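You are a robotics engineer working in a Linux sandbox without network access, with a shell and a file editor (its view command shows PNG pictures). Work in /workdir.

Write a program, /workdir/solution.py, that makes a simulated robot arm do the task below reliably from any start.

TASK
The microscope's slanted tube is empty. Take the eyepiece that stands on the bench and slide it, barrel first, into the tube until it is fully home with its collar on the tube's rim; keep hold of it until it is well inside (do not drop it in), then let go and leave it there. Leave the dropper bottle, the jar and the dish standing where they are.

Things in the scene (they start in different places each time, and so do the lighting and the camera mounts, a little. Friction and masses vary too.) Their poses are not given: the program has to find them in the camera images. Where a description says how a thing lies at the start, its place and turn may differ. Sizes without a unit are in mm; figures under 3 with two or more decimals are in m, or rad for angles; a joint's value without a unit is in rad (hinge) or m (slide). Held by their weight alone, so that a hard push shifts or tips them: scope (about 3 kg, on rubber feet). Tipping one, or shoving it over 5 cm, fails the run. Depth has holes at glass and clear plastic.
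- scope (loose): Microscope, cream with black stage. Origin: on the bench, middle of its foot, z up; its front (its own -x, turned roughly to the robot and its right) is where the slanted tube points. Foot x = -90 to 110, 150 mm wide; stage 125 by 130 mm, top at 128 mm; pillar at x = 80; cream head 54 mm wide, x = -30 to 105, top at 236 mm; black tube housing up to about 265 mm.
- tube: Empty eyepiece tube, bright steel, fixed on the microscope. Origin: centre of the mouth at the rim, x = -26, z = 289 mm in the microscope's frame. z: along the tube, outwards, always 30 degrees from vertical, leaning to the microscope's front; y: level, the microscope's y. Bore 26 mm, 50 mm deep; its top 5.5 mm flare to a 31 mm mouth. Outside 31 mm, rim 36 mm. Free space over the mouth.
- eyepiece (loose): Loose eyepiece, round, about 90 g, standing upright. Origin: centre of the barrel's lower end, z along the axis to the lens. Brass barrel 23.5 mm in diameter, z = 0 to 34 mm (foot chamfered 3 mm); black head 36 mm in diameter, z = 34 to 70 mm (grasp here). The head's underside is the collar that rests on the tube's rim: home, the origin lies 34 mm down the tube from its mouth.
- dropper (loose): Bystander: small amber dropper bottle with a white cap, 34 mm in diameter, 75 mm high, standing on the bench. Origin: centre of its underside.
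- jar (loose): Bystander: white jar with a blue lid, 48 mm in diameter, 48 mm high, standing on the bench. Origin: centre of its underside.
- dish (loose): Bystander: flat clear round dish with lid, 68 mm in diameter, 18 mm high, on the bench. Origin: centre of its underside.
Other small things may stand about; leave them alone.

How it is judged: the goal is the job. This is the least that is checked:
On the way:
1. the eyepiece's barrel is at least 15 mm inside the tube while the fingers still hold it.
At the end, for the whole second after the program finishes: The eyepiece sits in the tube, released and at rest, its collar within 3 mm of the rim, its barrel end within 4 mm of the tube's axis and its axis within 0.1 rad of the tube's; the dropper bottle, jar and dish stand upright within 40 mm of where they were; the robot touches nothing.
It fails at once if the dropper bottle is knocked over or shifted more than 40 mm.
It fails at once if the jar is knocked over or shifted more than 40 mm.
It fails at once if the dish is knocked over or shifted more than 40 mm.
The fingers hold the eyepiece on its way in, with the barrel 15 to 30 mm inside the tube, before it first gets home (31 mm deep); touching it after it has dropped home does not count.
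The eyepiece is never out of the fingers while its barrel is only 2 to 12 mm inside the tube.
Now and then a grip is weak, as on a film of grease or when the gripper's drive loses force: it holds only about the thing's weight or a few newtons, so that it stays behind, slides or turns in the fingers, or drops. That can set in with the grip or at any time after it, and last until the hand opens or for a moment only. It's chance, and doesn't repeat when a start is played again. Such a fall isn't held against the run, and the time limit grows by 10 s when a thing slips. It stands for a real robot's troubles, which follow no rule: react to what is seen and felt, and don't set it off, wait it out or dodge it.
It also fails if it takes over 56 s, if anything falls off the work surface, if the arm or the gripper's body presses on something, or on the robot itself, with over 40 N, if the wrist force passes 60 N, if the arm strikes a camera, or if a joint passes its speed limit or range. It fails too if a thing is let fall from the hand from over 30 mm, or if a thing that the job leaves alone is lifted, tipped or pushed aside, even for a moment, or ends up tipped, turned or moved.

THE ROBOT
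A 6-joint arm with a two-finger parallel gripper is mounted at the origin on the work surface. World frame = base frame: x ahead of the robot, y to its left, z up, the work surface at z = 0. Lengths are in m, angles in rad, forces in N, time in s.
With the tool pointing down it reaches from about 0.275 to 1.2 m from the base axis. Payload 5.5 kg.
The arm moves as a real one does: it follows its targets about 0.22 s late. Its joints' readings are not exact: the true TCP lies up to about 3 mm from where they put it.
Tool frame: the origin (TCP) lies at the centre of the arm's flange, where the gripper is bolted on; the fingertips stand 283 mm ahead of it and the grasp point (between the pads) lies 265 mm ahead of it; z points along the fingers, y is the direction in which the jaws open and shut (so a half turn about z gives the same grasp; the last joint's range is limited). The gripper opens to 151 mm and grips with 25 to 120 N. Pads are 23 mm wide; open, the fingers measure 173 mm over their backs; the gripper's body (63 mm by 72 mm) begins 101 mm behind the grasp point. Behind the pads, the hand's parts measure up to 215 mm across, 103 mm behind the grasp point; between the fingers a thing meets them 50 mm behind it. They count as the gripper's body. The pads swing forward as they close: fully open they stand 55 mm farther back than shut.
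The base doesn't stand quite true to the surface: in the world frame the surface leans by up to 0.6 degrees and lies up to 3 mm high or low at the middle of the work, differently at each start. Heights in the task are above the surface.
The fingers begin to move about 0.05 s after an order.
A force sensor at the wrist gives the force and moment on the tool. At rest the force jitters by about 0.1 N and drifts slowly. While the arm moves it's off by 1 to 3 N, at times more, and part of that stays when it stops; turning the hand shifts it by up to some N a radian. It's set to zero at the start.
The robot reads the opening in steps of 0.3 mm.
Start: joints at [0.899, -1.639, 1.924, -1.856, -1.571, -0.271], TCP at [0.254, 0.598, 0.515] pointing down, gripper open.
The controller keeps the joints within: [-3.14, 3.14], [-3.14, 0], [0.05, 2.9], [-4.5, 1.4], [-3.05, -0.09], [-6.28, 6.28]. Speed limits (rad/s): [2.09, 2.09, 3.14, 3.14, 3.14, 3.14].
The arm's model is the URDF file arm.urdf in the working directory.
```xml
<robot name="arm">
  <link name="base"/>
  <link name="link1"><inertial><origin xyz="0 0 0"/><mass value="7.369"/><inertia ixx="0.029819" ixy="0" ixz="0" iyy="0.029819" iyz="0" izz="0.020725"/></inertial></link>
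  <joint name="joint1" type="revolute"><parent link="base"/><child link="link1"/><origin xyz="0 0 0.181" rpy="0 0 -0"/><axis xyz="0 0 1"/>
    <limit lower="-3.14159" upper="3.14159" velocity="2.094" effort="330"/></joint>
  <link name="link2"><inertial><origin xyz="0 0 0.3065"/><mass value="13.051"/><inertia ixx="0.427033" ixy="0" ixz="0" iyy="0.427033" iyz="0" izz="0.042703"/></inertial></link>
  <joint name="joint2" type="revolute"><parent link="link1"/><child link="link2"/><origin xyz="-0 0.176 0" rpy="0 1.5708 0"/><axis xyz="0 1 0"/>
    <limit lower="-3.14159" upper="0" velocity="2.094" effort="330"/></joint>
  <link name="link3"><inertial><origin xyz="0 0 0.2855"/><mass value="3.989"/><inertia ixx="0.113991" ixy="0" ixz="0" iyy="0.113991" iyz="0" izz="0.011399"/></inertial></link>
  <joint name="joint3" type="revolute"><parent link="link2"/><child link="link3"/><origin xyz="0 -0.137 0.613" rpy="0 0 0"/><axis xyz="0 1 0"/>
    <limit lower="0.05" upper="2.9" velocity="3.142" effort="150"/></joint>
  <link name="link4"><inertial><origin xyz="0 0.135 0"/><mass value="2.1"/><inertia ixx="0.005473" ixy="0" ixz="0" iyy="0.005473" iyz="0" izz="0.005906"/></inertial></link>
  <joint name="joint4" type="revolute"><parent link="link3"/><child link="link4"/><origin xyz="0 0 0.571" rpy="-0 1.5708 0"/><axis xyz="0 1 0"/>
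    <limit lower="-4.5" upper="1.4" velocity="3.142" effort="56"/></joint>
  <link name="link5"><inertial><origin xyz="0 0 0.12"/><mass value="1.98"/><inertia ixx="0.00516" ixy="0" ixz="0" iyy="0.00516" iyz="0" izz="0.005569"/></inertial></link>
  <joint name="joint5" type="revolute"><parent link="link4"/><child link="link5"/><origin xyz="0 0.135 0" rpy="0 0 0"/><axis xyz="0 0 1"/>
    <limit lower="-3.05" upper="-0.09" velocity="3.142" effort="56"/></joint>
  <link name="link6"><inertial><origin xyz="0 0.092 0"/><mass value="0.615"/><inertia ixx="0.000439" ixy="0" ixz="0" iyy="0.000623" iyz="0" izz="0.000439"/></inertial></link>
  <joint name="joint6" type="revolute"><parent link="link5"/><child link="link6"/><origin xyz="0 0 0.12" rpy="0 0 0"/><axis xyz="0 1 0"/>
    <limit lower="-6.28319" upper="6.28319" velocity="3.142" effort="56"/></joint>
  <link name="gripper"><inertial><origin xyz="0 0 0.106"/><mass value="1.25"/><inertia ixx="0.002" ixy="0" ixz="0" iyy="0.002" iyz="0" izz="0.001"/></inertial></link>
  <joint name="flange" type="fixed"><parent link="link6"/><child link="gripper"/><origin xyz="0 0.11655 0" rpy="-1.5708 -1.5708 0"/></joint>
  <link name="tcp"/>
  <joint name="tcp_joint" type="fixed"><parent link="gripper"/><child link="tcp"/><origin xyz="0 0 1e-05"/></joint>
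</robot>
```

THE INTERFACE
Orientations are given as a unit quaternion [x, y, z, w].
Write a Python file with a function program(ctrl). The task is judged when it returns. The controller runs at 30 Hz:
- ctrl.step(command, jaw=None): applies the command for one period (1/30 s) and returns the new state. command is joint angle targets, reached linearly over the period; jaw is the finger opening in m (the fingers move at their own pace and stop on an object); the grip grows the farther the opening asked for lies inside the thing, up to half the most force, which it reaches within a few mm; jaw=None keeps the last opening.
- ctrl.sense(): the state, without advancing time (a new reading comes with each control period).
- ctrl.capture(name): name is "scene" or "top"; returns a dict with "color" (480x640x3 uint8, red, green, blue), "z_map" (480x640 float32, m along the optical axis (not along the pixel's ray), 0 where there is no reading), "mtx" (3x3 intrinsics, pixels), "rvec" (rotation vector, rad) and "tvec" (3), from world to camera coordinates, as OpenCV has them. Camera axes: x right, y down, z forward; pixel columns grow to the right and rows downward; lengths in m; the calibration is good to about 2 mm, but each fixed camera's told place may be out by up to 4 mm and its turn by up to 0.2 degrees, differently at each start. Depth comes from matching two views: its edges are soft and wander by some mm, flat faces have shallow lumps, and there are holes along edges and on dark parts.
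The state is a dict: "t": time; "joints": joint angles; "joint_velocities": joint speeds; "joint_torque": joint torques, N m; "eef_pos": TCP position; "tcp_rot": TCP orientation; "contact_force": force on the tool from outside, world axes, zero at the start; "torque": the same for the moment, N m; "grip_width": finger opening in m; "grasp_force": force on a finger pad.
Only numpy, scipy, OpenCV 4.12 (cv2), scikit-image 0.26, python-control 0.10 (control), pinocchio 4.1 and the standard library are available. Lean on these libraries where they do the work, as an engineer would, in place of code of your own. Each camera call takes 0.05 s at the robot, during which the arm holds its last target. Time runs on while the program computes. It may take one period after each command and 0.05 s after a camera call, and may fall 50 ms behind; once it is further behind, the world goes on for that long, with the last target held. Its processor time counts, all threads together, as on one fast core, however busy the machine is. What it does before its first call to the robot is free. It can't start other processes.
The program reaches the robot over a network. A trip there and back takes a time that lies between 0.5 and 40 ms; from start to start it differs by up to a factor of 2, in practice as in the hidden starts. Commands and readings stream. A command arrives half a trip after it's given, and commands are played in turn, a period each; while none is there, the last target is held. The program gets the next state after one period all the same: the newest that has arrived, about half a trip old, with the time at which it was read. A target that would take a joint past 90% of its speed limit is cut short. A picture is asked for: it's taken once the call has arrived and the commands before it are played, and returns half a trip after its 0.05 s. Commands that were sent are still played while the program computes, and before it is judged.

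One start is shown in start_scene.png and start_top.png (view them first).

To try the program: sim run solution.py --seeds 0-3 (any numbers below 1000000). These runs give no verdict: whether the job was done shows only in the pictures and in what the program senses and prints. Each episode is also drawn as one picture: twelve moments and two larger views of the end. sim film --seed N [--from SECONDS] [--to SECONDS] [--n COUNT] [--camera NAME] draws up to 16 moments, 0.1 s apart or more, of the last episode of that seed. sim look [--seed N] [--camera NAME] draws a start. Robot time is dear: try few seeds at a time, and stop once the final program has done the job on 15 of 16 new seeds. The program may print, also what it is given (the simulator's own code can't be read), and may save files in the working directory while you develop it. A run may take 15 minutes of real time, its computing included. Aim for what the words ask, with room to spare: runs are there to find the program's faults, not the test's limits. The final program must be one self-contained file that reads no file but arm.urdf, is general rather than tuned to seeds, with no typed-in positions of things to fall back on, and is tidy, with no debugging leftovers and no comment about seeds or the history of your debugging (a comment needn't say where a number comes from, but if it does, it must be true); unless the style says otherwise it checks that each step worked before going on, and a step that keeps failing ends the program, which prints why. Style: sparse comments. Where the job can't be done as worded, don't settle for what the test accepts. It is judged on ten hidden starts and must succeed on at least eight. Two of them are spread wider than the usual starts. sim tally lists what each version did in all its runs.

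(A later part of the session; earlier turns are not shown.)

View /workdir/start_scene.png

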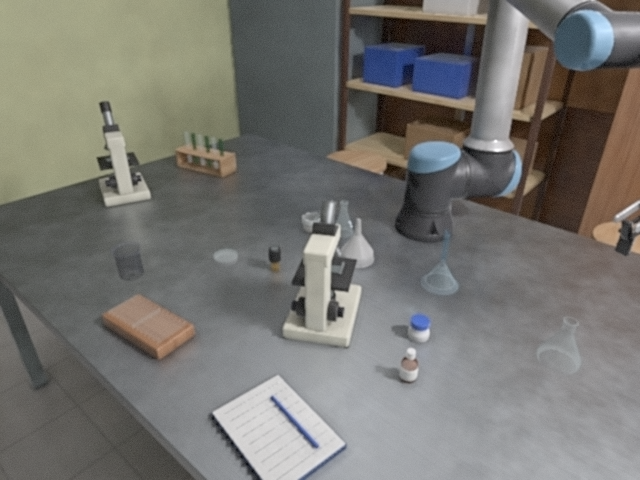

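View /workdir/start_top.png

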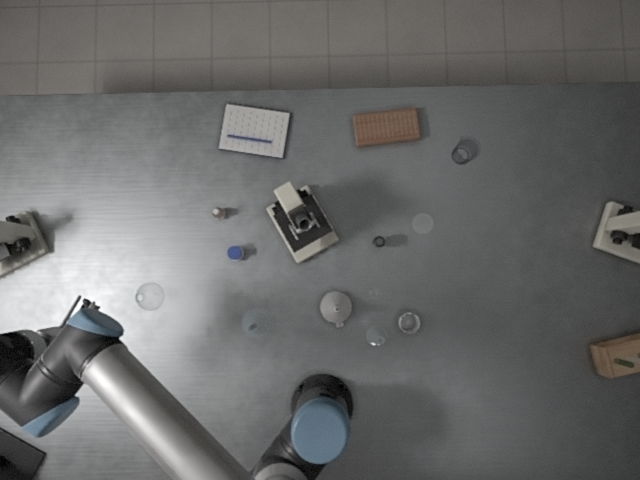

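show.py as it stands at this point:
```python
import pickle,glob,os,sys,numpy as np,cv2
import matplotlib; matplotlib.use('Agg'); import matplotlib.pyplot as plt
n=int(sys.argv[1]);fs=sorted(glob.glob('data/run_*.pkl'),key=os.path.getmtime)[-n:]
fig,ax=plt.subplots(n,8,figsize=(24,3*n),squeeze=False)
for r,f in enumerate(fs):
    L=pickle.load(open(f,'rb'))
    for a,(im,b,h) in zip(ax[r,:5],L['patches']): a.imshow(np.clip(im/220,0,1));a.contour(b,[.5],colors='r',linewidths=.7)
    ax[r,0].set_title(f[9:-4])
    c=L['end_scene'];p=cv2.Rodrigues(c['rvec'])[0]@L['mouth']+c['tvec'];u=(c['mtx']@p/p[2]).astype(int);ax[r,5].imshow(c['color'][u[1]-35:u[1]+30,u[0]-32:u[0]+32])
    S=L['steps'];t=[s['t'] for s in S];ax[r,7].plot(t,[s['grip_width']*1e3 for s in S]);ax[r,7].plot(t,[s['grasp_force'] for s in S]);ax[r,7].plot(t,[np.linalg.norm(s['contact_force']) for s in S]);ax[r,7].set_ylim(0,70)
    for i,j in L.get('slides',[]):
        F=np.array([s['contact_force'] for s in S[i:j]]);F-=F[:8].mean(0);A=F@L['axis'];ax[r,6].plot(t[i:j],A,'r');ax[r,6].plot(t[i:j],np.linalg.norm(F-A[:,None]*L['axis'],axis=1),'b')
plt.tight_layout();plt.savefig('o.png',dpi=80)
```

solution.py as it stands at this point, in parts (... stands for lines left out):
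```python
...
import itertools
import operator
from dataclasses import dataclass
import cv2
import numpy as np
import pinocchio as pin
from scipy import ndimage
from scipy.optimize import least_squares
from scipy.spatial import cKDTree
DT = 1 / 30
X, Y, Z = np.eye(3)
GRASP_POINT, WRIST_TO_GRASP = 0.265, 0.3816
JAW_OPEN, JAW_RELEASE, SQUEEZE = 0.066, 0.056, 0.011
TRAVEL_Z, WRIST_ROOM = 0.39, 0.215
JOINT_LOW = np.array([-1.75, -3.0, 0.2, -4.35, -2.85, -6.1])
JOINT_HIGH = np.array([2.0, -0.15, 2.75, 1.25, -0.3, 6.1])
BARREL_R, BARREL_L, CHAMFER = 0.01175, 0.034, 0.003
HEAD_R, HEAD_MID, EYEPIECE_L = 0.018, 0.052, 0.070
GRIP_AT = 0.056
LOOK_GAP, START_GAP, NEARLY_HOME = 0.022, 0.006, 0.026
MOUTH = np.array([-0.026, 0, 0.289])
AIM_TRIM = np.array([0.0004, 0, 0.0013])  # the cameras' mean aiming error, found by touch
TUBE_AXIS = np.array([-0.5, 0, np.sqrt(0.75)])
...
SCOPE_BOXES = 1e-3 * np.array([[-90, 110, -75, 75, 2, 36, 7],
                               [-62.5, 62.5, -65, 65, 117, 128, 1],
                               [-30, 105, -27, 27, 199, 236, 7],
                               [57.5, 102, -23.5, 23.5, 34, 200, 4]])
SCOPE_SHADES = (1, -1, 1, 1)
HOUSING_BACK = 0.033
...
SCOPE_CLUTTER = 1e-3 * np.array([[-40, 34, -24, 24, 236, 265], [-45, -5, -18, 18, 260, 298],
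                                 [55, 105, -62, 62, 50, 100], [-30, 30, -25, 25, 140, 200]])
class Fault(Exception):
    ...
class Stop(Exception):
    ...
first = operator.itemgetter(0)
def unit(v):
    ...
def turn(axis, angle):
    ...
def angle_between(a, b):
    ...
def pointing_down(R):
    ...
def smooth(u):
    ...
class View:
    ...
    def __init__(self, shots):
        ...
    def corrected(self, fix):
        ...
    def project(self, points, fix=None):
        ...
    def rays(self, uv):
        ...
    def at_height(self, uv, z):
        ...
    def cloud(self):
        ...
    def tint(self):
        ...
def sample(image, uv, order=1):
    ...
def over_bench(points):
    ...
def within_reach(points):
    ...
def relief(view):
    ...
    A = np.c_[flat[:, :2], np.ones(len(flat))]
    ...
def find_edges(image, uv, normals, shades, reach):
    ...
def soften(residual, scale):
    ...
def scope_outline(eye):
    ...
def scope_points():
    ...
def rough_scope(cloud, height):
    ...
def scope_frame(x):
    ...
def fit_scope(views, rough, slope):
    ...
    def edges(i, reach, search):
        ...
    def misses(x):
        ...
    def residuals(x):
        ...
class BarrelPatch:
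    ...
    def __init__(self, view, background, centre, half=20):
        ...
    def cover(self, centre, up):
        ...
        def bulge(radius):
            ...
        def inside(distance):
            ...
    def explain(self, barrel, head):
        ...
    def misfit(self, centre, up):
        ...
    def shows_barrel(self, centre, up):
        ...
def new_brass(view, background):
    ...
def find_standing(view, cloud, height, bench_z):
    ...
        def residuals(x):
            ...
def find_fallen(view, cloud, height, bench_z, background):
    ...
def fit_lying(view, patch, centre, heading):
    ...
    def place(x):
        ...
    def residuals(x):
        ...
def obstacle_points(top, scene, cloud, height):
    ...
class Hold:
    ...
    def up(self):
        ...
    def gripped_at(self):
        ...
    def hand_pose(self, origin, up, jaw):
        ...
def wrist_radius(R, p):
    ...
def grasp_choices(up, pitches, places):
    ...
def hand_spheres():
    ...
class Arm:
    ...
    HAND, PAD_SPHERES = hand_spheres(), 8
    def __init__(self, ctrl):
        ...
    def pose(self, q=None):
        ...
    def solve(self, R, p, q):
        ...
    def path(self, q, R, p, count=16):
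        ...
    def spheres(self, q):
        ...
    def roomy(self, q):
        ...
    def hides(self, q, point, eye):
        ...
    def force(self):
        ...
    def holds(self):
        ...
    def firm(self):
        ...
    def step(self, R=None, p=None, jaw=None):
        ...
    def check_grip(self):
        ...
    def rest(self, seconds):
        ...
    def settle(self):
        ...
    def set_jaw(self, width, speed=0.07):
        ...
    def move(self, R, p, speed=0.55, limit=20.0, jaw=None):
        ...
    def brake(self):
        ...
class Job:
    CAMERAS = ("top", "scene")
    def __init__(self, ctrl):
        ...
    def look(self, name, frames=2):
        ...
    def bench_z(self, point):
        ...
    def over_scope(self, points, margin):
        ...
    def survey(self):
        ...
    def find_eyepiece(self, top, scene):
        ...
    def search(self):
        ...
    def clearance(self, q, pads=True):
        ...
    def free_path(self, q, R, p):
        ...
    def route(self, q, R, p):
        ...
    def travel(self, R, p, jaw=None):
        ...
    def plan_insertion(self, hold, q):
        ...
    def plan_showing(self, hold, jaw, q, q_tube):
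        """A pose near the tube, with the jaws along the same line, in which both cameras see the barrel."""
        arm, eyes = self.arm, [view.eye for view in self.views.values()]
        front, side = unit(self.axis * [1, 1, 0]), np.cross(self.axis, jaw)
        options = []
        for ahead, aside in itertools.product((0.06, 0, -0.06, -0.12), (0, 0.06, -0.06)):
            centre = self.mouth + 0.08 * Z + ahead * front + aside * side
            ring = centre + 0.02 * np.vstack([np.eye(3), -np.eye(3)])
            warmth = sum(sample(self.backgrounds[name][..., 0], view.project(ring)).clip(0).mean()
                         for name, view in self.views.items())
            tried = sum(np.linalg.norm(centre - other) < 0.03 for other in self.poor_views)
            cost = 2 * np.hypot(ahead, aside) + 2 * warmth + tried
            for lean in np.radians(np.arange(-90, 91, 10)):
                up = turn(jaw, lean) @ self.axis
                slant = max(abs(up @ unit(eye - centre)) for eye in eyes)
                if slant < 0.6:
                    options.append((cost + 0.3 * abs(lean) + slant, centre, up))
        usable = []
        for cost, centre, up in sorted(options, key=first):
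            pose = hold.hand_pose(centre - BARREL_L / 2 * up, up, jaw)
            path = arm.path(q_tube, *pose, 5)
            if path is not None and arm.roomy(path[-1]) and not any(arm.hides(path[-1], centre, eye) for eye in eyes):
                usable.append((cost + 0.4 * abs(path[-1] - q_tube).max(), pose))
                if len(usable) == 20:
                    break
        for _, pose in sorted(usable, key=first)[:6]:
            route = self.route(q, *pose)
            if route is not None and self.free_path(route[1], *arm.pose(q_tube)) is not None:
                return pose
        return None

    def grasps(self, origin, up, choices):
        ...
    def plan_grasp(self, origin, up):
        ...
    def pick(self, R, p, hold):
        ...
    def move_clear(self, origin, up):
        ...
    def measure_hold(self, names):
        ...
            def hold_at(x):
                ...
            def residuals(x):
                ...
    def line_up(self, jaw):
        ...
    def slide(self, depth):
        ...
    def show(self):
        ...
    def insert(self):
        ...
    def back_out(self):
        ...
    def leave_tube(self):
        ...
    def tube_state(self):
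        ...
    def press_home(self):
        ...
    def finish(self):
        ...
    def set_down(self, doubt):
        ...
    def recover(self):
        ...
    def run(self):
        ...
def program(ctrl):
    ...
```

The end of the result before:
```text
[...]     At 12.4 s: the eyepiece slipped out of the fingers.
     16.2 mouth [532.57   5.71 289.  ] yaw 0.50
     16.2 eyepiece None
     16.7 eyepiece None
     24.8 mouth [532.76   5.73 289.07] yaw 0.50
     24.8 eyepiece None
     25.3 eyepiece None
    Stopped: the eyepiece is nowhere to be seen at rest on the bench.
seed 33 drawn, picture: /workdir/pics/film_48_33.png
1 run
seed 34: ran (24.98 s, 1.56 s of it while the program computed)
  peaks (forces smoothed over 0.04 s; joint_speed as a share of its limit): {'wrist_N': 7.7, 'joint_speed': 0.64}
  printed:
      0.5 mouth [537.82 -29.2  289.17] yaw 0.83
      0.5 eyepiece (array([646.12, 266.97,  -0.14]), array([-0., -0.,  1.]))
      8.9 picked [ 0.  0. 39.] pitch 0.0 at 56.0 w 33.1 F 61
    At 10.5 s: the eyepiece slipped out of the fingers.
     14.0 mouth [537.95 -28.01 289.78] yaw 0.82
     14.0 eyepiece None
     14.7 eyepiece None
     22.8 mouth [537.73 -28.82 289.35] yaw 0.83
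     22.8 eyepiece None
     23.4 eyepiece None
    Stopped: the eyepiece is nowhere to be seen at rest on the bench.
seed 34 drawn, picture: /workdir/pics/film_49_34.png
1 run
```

```bash
cd /workdir; python - <<'E'
import glob,os,pickle,numpy as np,cv2,shutil
fs=sorted(glob.glob('data/run_*'),key=os.path.getmtime)[-3:];rows=[]
for f,s in zip(fs,(31,33,34)):
    shutil.copy(f,f'data/lost{s}.pkl');L=pickle.load(open(f,'rb'));rows.append(np.hstack([cv2.resize(L['end_'+k]['color'],None,fx=1.3,fy=1.3) for k in('top','scene')]))
cv2.imwrite('o.png',np.vstack(rows)[...,::-1])
E
```

View /workdir/o.png

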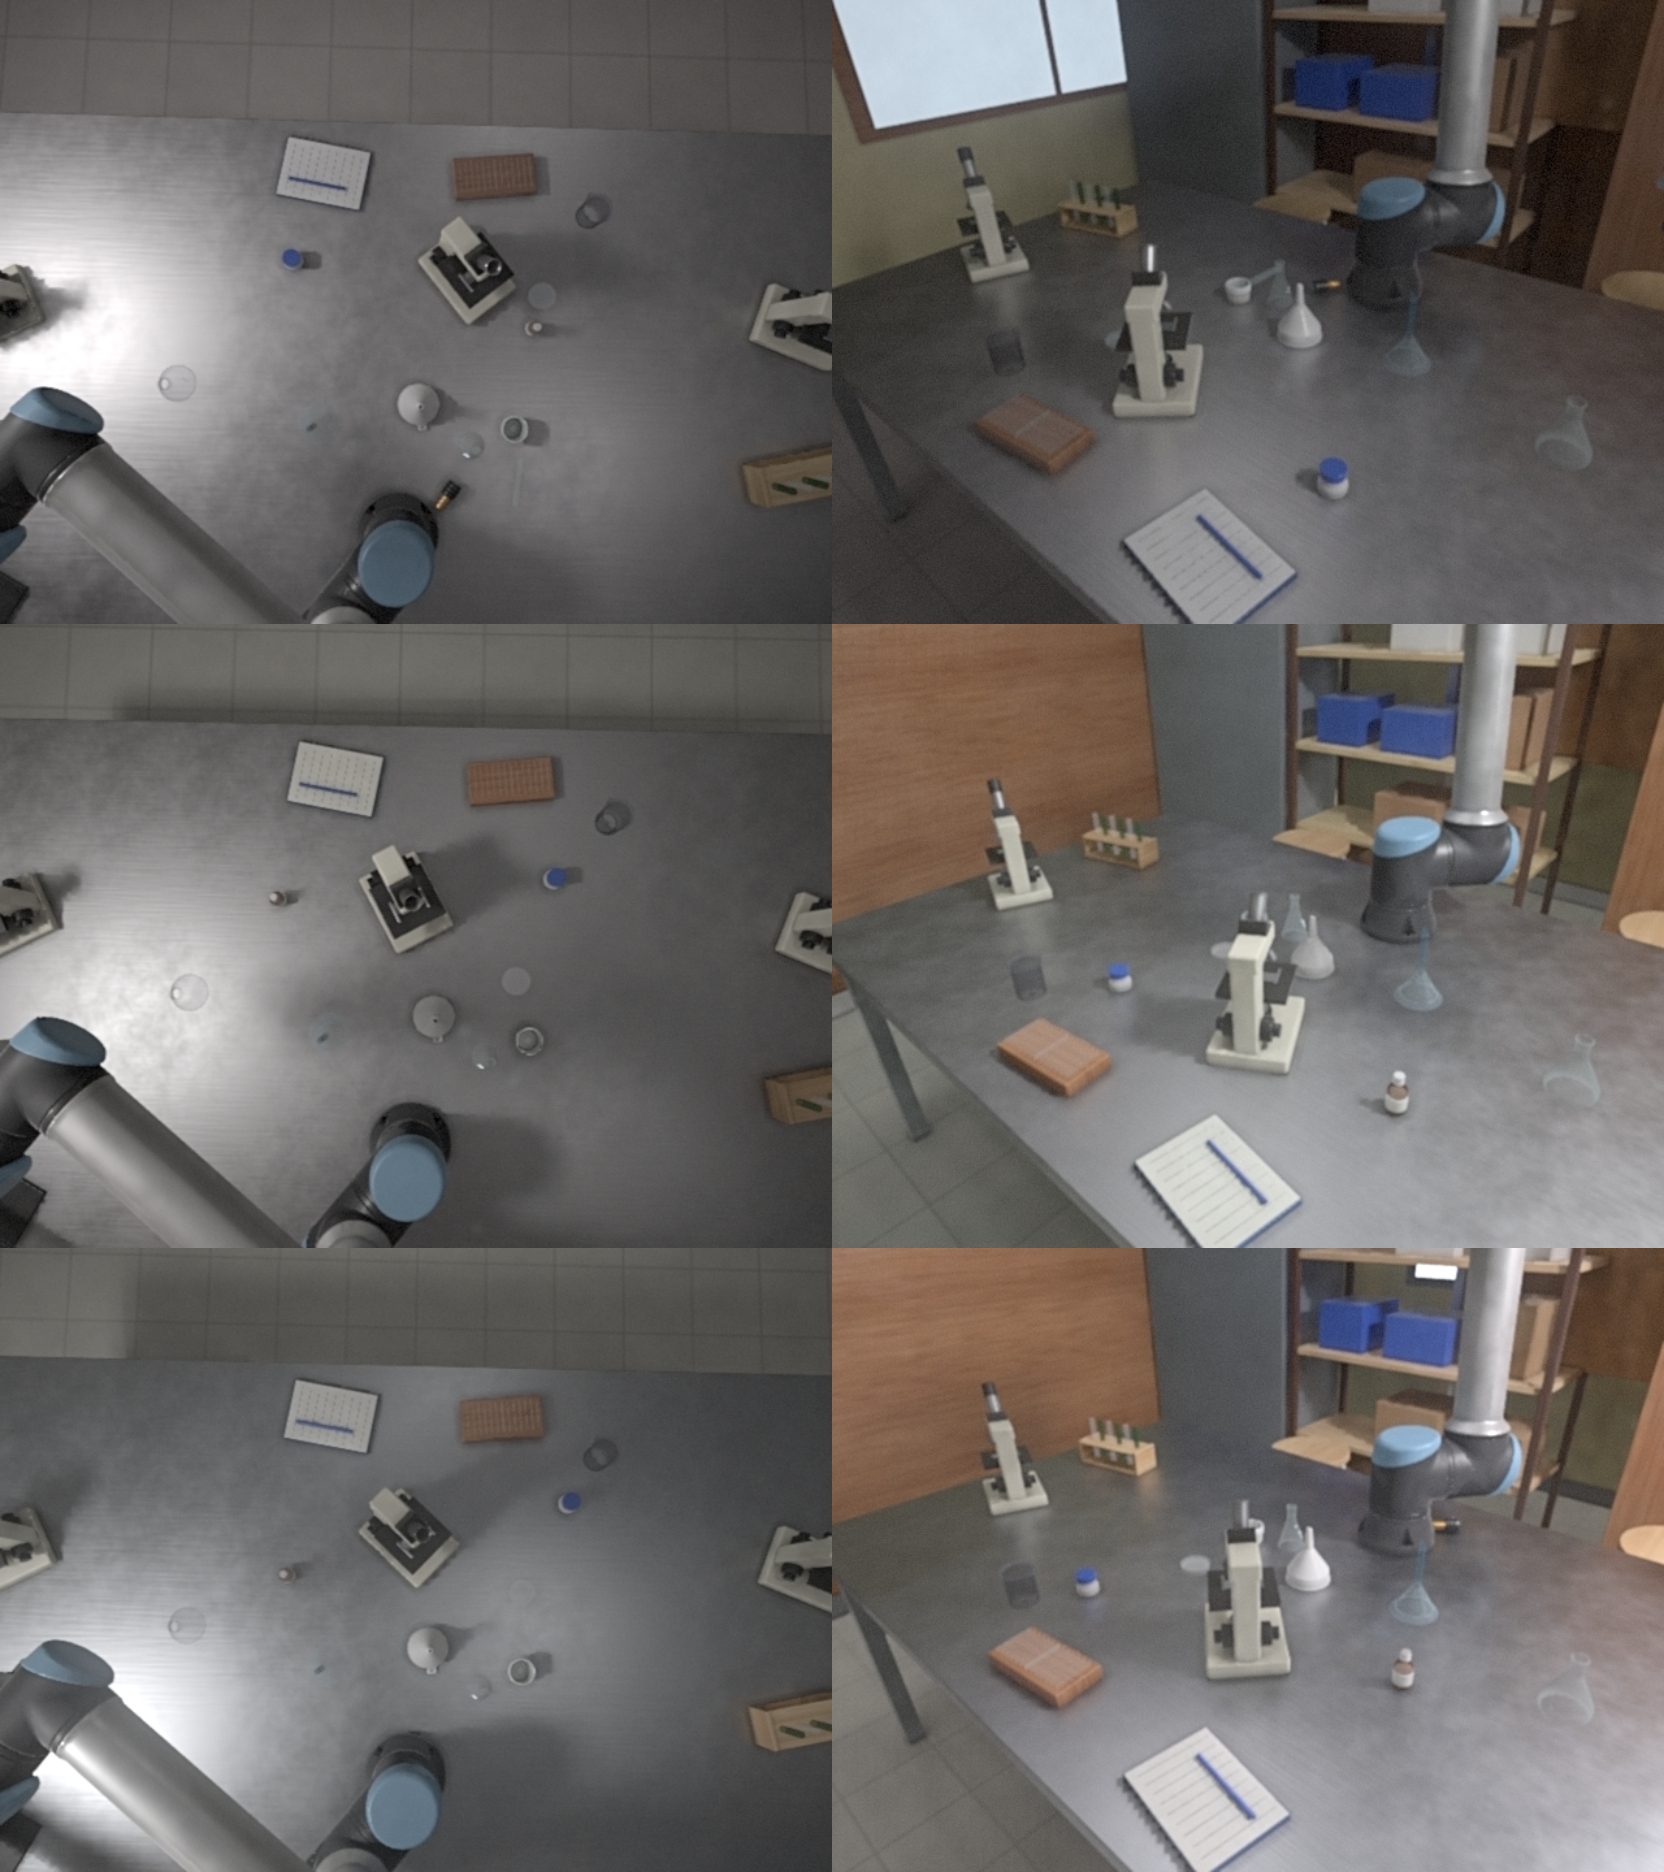

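```bash
cd /workdir; python - <<'E'
t=open('solution.py').read()
def rep(a,b):
    global t
    assert t.count(a)==1,(t.count(a),a)
    t=t.replace(a,b)
rep('''"""A pose near the tube, with the jaws along the same line, in which both cameras see the barrel."""''','''"""A pose near the tube, with the jaws along the same line, in which both cameras see the barrel.

        It is best on the way there, before a grey background and not over the microscope itself.
        """''')
rep("itertools.product((0.06, 0, -0.06, -0.12), (0, 0.06, -0.06))","itertools.product((0.06, 0, -0.06, -0.12), (0, 0.07, -0.07, 0.15, -0.15))")
rep("""            warmth = sum(sample(self.backgrounds[name][..., 0], view.project(ring)).clip(0).mean()
""","""            colour = sum(abs(sample(self.backgrounds[name][..., 0], view.project(ring))).mean()
""")
rep("""            cost = 2 * np.hypot(ahead, aside) + 2 * warmth + tried
""","""            way = np.linalg.norm(centre - start) + np.linalg.norm(centre - self.mouth)
            cost = 3 * way + 2 * colour + 0.8 * self.over_scope(centre, 0.04) + 2 * tried
""")
rep("""        arm, eyes = self.arm, [view.eye for view in self.views.values()]
""","""        arm, eyes, start = self.arm, [view.eye for view in self.views.values()], self.arm.pose(q)[1]
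""")
open('solution.py','w').write(t)
E
cat >> dev_tail.py <<'E'
_wrap('show',lambda s,a,r:print('      shown at',(s.arm.p+s.arm.R@s.hold.centre-s.mouth)@s.scope_R*1e3,s.arm.q))
E
export OMP_NUM_THREADS=1; for i in 0 1 2; do python v19.py $i > t$i.txt 2>&1 & done; wait; cat t?.txt; cat solution.py dev_tail.py inj_probe.py > dev.py; sim run dev.py --seeds 35-40 | grep -v -E "drawn|eyepiece \(|printed"; python show.py 6
```

View /workdir/o.png

```text
5  lookout from show [False, True] lookout from tube [False, True] [0.8  0.19] 0.95 [0.65 0.15 0.02] [-0.77  0.64  0.  ] -0.9
1 100 (array([0.  , 0.35, 0.9 , 1.1 , 1.3 , 1.5 ]), array([64,  3, 26,  1,  5,  1])) [100] [0.2  0.32 0.64]
0 100 (array([0.  , 0.35, 0.9 , 1.1 , 1.3 , 1.5 ]), array([63,  4, 26,  3,  1,  3])) [99  1] [0.26 0.32 1.79]
0 100 (array([0.  , 0.35, 0.9 , 1.1 , 1.3 , 1.5 ]), array([66,  1, 26,  2,  3,  2])) [100] [0.27 0.35 0.63]
seed 35: ran (30.33 s, 0.45 s of it while the program computed)
  peaks (forces smoothed over 0.04 s; joint_speed as a share of its limit): {'wrist_N': 7.31, 'joint_speed': 0.49}
      0.5 mouth [641.16 -66.75 289.07] yaw 1.06
      8.3 picked [-0. -0. 39.] pitch 0.0 at 56.0 w 33.1 F 61
     10.5 2 cams 3.5 [ 2.41  1.51 36.96] pitch -0.2 at 54.0 w 33.1 F 61  [0.28 0.01] [0.41 0.04]
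          shown at [142.58 145.57  90.51] [-0.41 -1.11  1.35 -0.48 -1.14 -0.43]
     12.5 1 cams 1.7 [ 1.23  1.51 35.54] pitch 0.3 at 52.6 w 33.1 F 61  [0.39 0.03]
     17.9 slide depth 31.7 max axial 7.5 lat before home 0.6 side shift (tool) [-0.01  0.04  0.  ]
       PROBE toward-camera err 0.6 (gap 2.9)  lateral err 0.2 (gap 2.9)
     28.9 home
    The eyepiece is home in the tube.
seed 36: ran (33.14 s, 0.43 s of it while the program computed)
  peaks (forces smoothed over 0.04 s; joint_speed as a share of its limit): {'wrist_N': 8.92, 'joint_speed': 0.63}
      0.4 mouth [457.09 -32.1  290.63] yaw 0.63
     11.1 picked [-0. -0. 39.] pitch 0.0 at 56.0 w 33.4 F 61
     13.5 2 cams 1.9 [ 0.64 -1.76 38.88] pitch 0.4 at 55.9 w 33.1 F 61  [0.36 0.01] [0.45 0.01]
          shown at [ -51.58 -149.62   85.54] [-0.85 -1.14  1.33 -0.54 -1.37 -3.62]
     16.0 1 cams 5.2 [ 5.36 -1.76 37.03] pitch 0.9 at 54.1 w 33.1 F 61  [0.42 0.02]
     21.9 slide depth 33.6 max axial 8.8 lat before home 0.6 side shift (tool) [-0.03 -0.01  0.  ]
       PROBE toward-camera err 0.1 (gap 2.4)  lateral err -1.0 (gap 2.9)
     31.7 home
    The eyepiece is home in the tube.
seed 37: ran (31.9 s, 0.29 s of it while the program computed)
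  peaks (forces smoothed over 0.04 s; joint_speed as a share of its limit): {'wrist_N': 7.92, 'joint_speed': 0.62}
      0.4 mouth [520.29 -30.27 289.63] yaw 0.85
     10.7 picked [ 0. -0. 39.] pitch 0.0 at 56.0 w 33.1 F 61
     12.7 2 cams 1.8 [-0.7   0.58 37.45] pitch 0.2 at 54.4 w 33.1 F 61  [0.36 0.01] [0.38 0.04]
          shown at [ -73.85 -150.76   72.46] [-0.82 -1.18  1.29 -0.69 -1.26 -3.56]
     14.7 1 cams 2.2 [ 1.12  0.58 36.09] pitch -0.2 at 53.1 w 33.1 F 61  [0.40 0.01]
     20.3 slide depth 32.3 max axial 9.1 lat before home 1.0 side shift (tool) [ 0.04 -0.01  0.  ]
       PROBE toward-camera err 0.7 (gap 2.5)  lateral err -1.0 (gap 3.0)
     30.4 home
    The eyepiece is home in the tube.
seed 38: ran (30.81 s, 0.4 s of it while the program computed)
  peaks (forces smoothed over 0.04 s; joint_speed as a share of its limit): {'wrist_N': 9.29, 'joint_speed': 0.58}
      0.5 mouth [535.05  20.32 288.7 ] yaw 0.78
      8.4 picked [-0. -0. 39.] pitch 0.0 at 56.0 w 33.4 F 61
     10.6 2 cams 2.4 [ 1.87  1.08 37.61] pitch -0.6 at 54.6 w 33.4 F 61  [0.31 0.01] [0.41 0.09]
          shown at [130.66 143.76  83.94] [-0.37 -1.22  1.6  -0.53 -1.03 -0.45]
     12.5 1 cams 3.3 [-0.6   1.08 35.24] pitch -0.3 at 52.2 w 33.4 F 61  [0.40 0.02]
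     18.0 slide depth 31.7 max axial 8.0 lat before home 0.5 side shift (tool) [-0.03  0.07 -0.  ]
       PROBE toward-camera err 1.1 (gap 3.0)  lateral err 0.2 (gap 3.3)
     29.4 home
    The eyepiece is home in the tube.
seed 39: ran (29.57 s, 0.28 s of it while the program computed)
  peaks (forces smoothed over 0.04 s; joint_speed as a share of its limit): {'wrist_N': 8.02, 'joint_speed': 0.6}
      0.4 mouth [557.92  15.64 289.31] yaw 0.55
      8.1 picked [ 0.  0. 39.] pitch 0.0 at 56.0 w 33.4 F 61
     10.3 2 cams 4.8 [ 4.42  1.79 37.53] pitch -0.7 at 54.5 w 33.4 F 61  [0.35 0.01] [0.42 0.03]
          shown at [ 41.38 146.31  62.89] [-0.43 -1.16  1.58 -0.51 -1.11 -0.49]
     12.4 1 cams 6.3 [-1.97  1.79 37.53] pitch -0.4 at 54.5 w 33.4 F 61  [0.41 0.01]
     18.3 slide depth 33.8 max axial 9.1 lat before home 0.6 side shift (tool) [0.03 0.02 0.  ]
       PROBE toward-camera err -0.6 (gap 2.5)  lateral err -0.8 (gap 3.2)
     28.1 home
    The eyepiece is home in the tube.
seed 40: ran (33.26 s, 0.38 s of it while the program computed)
  peaks (forces smoothed over 0.04 s; joint_speed as a share of its limit): {'wrist_N': 9.49, 'joint_speed': 0.62}
      0.4 mouth [591.81  20.29 289.22] yaw 0.35
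     10.6 picked [-0. -0. 39.] pitch 0.0 at 56.0 w 33.4 F 61
     12.9 2 cams 4.2 [-4.05 -0.6  38.63] pitch -0.1 at 55.6 w 33.4 F 61  [0.35 0.00] [0.44 0.02]
          shown at [ -11.94 -141.13  103.13] [-0.67 -1.    1.09 -0.44 -1.27 -3.54]
     15.2 1 cams 6.1 [ 2.04 -0.6  38.76] pitch -0.0 at 55.8 w 33.4 F 61  [0.46 0.01]
     21.2 slide depth 34.4 max axial 8.3 lat before home 0.7 side shift (tool) [ 0.08 -0.09  0.  ]
       PROBE toward-camera err -0.7 (gap 3.0)  lateral err -0.1 (gap 3.3)
     31.8 home
    The eyepiece is home in the tube.
6 run
```

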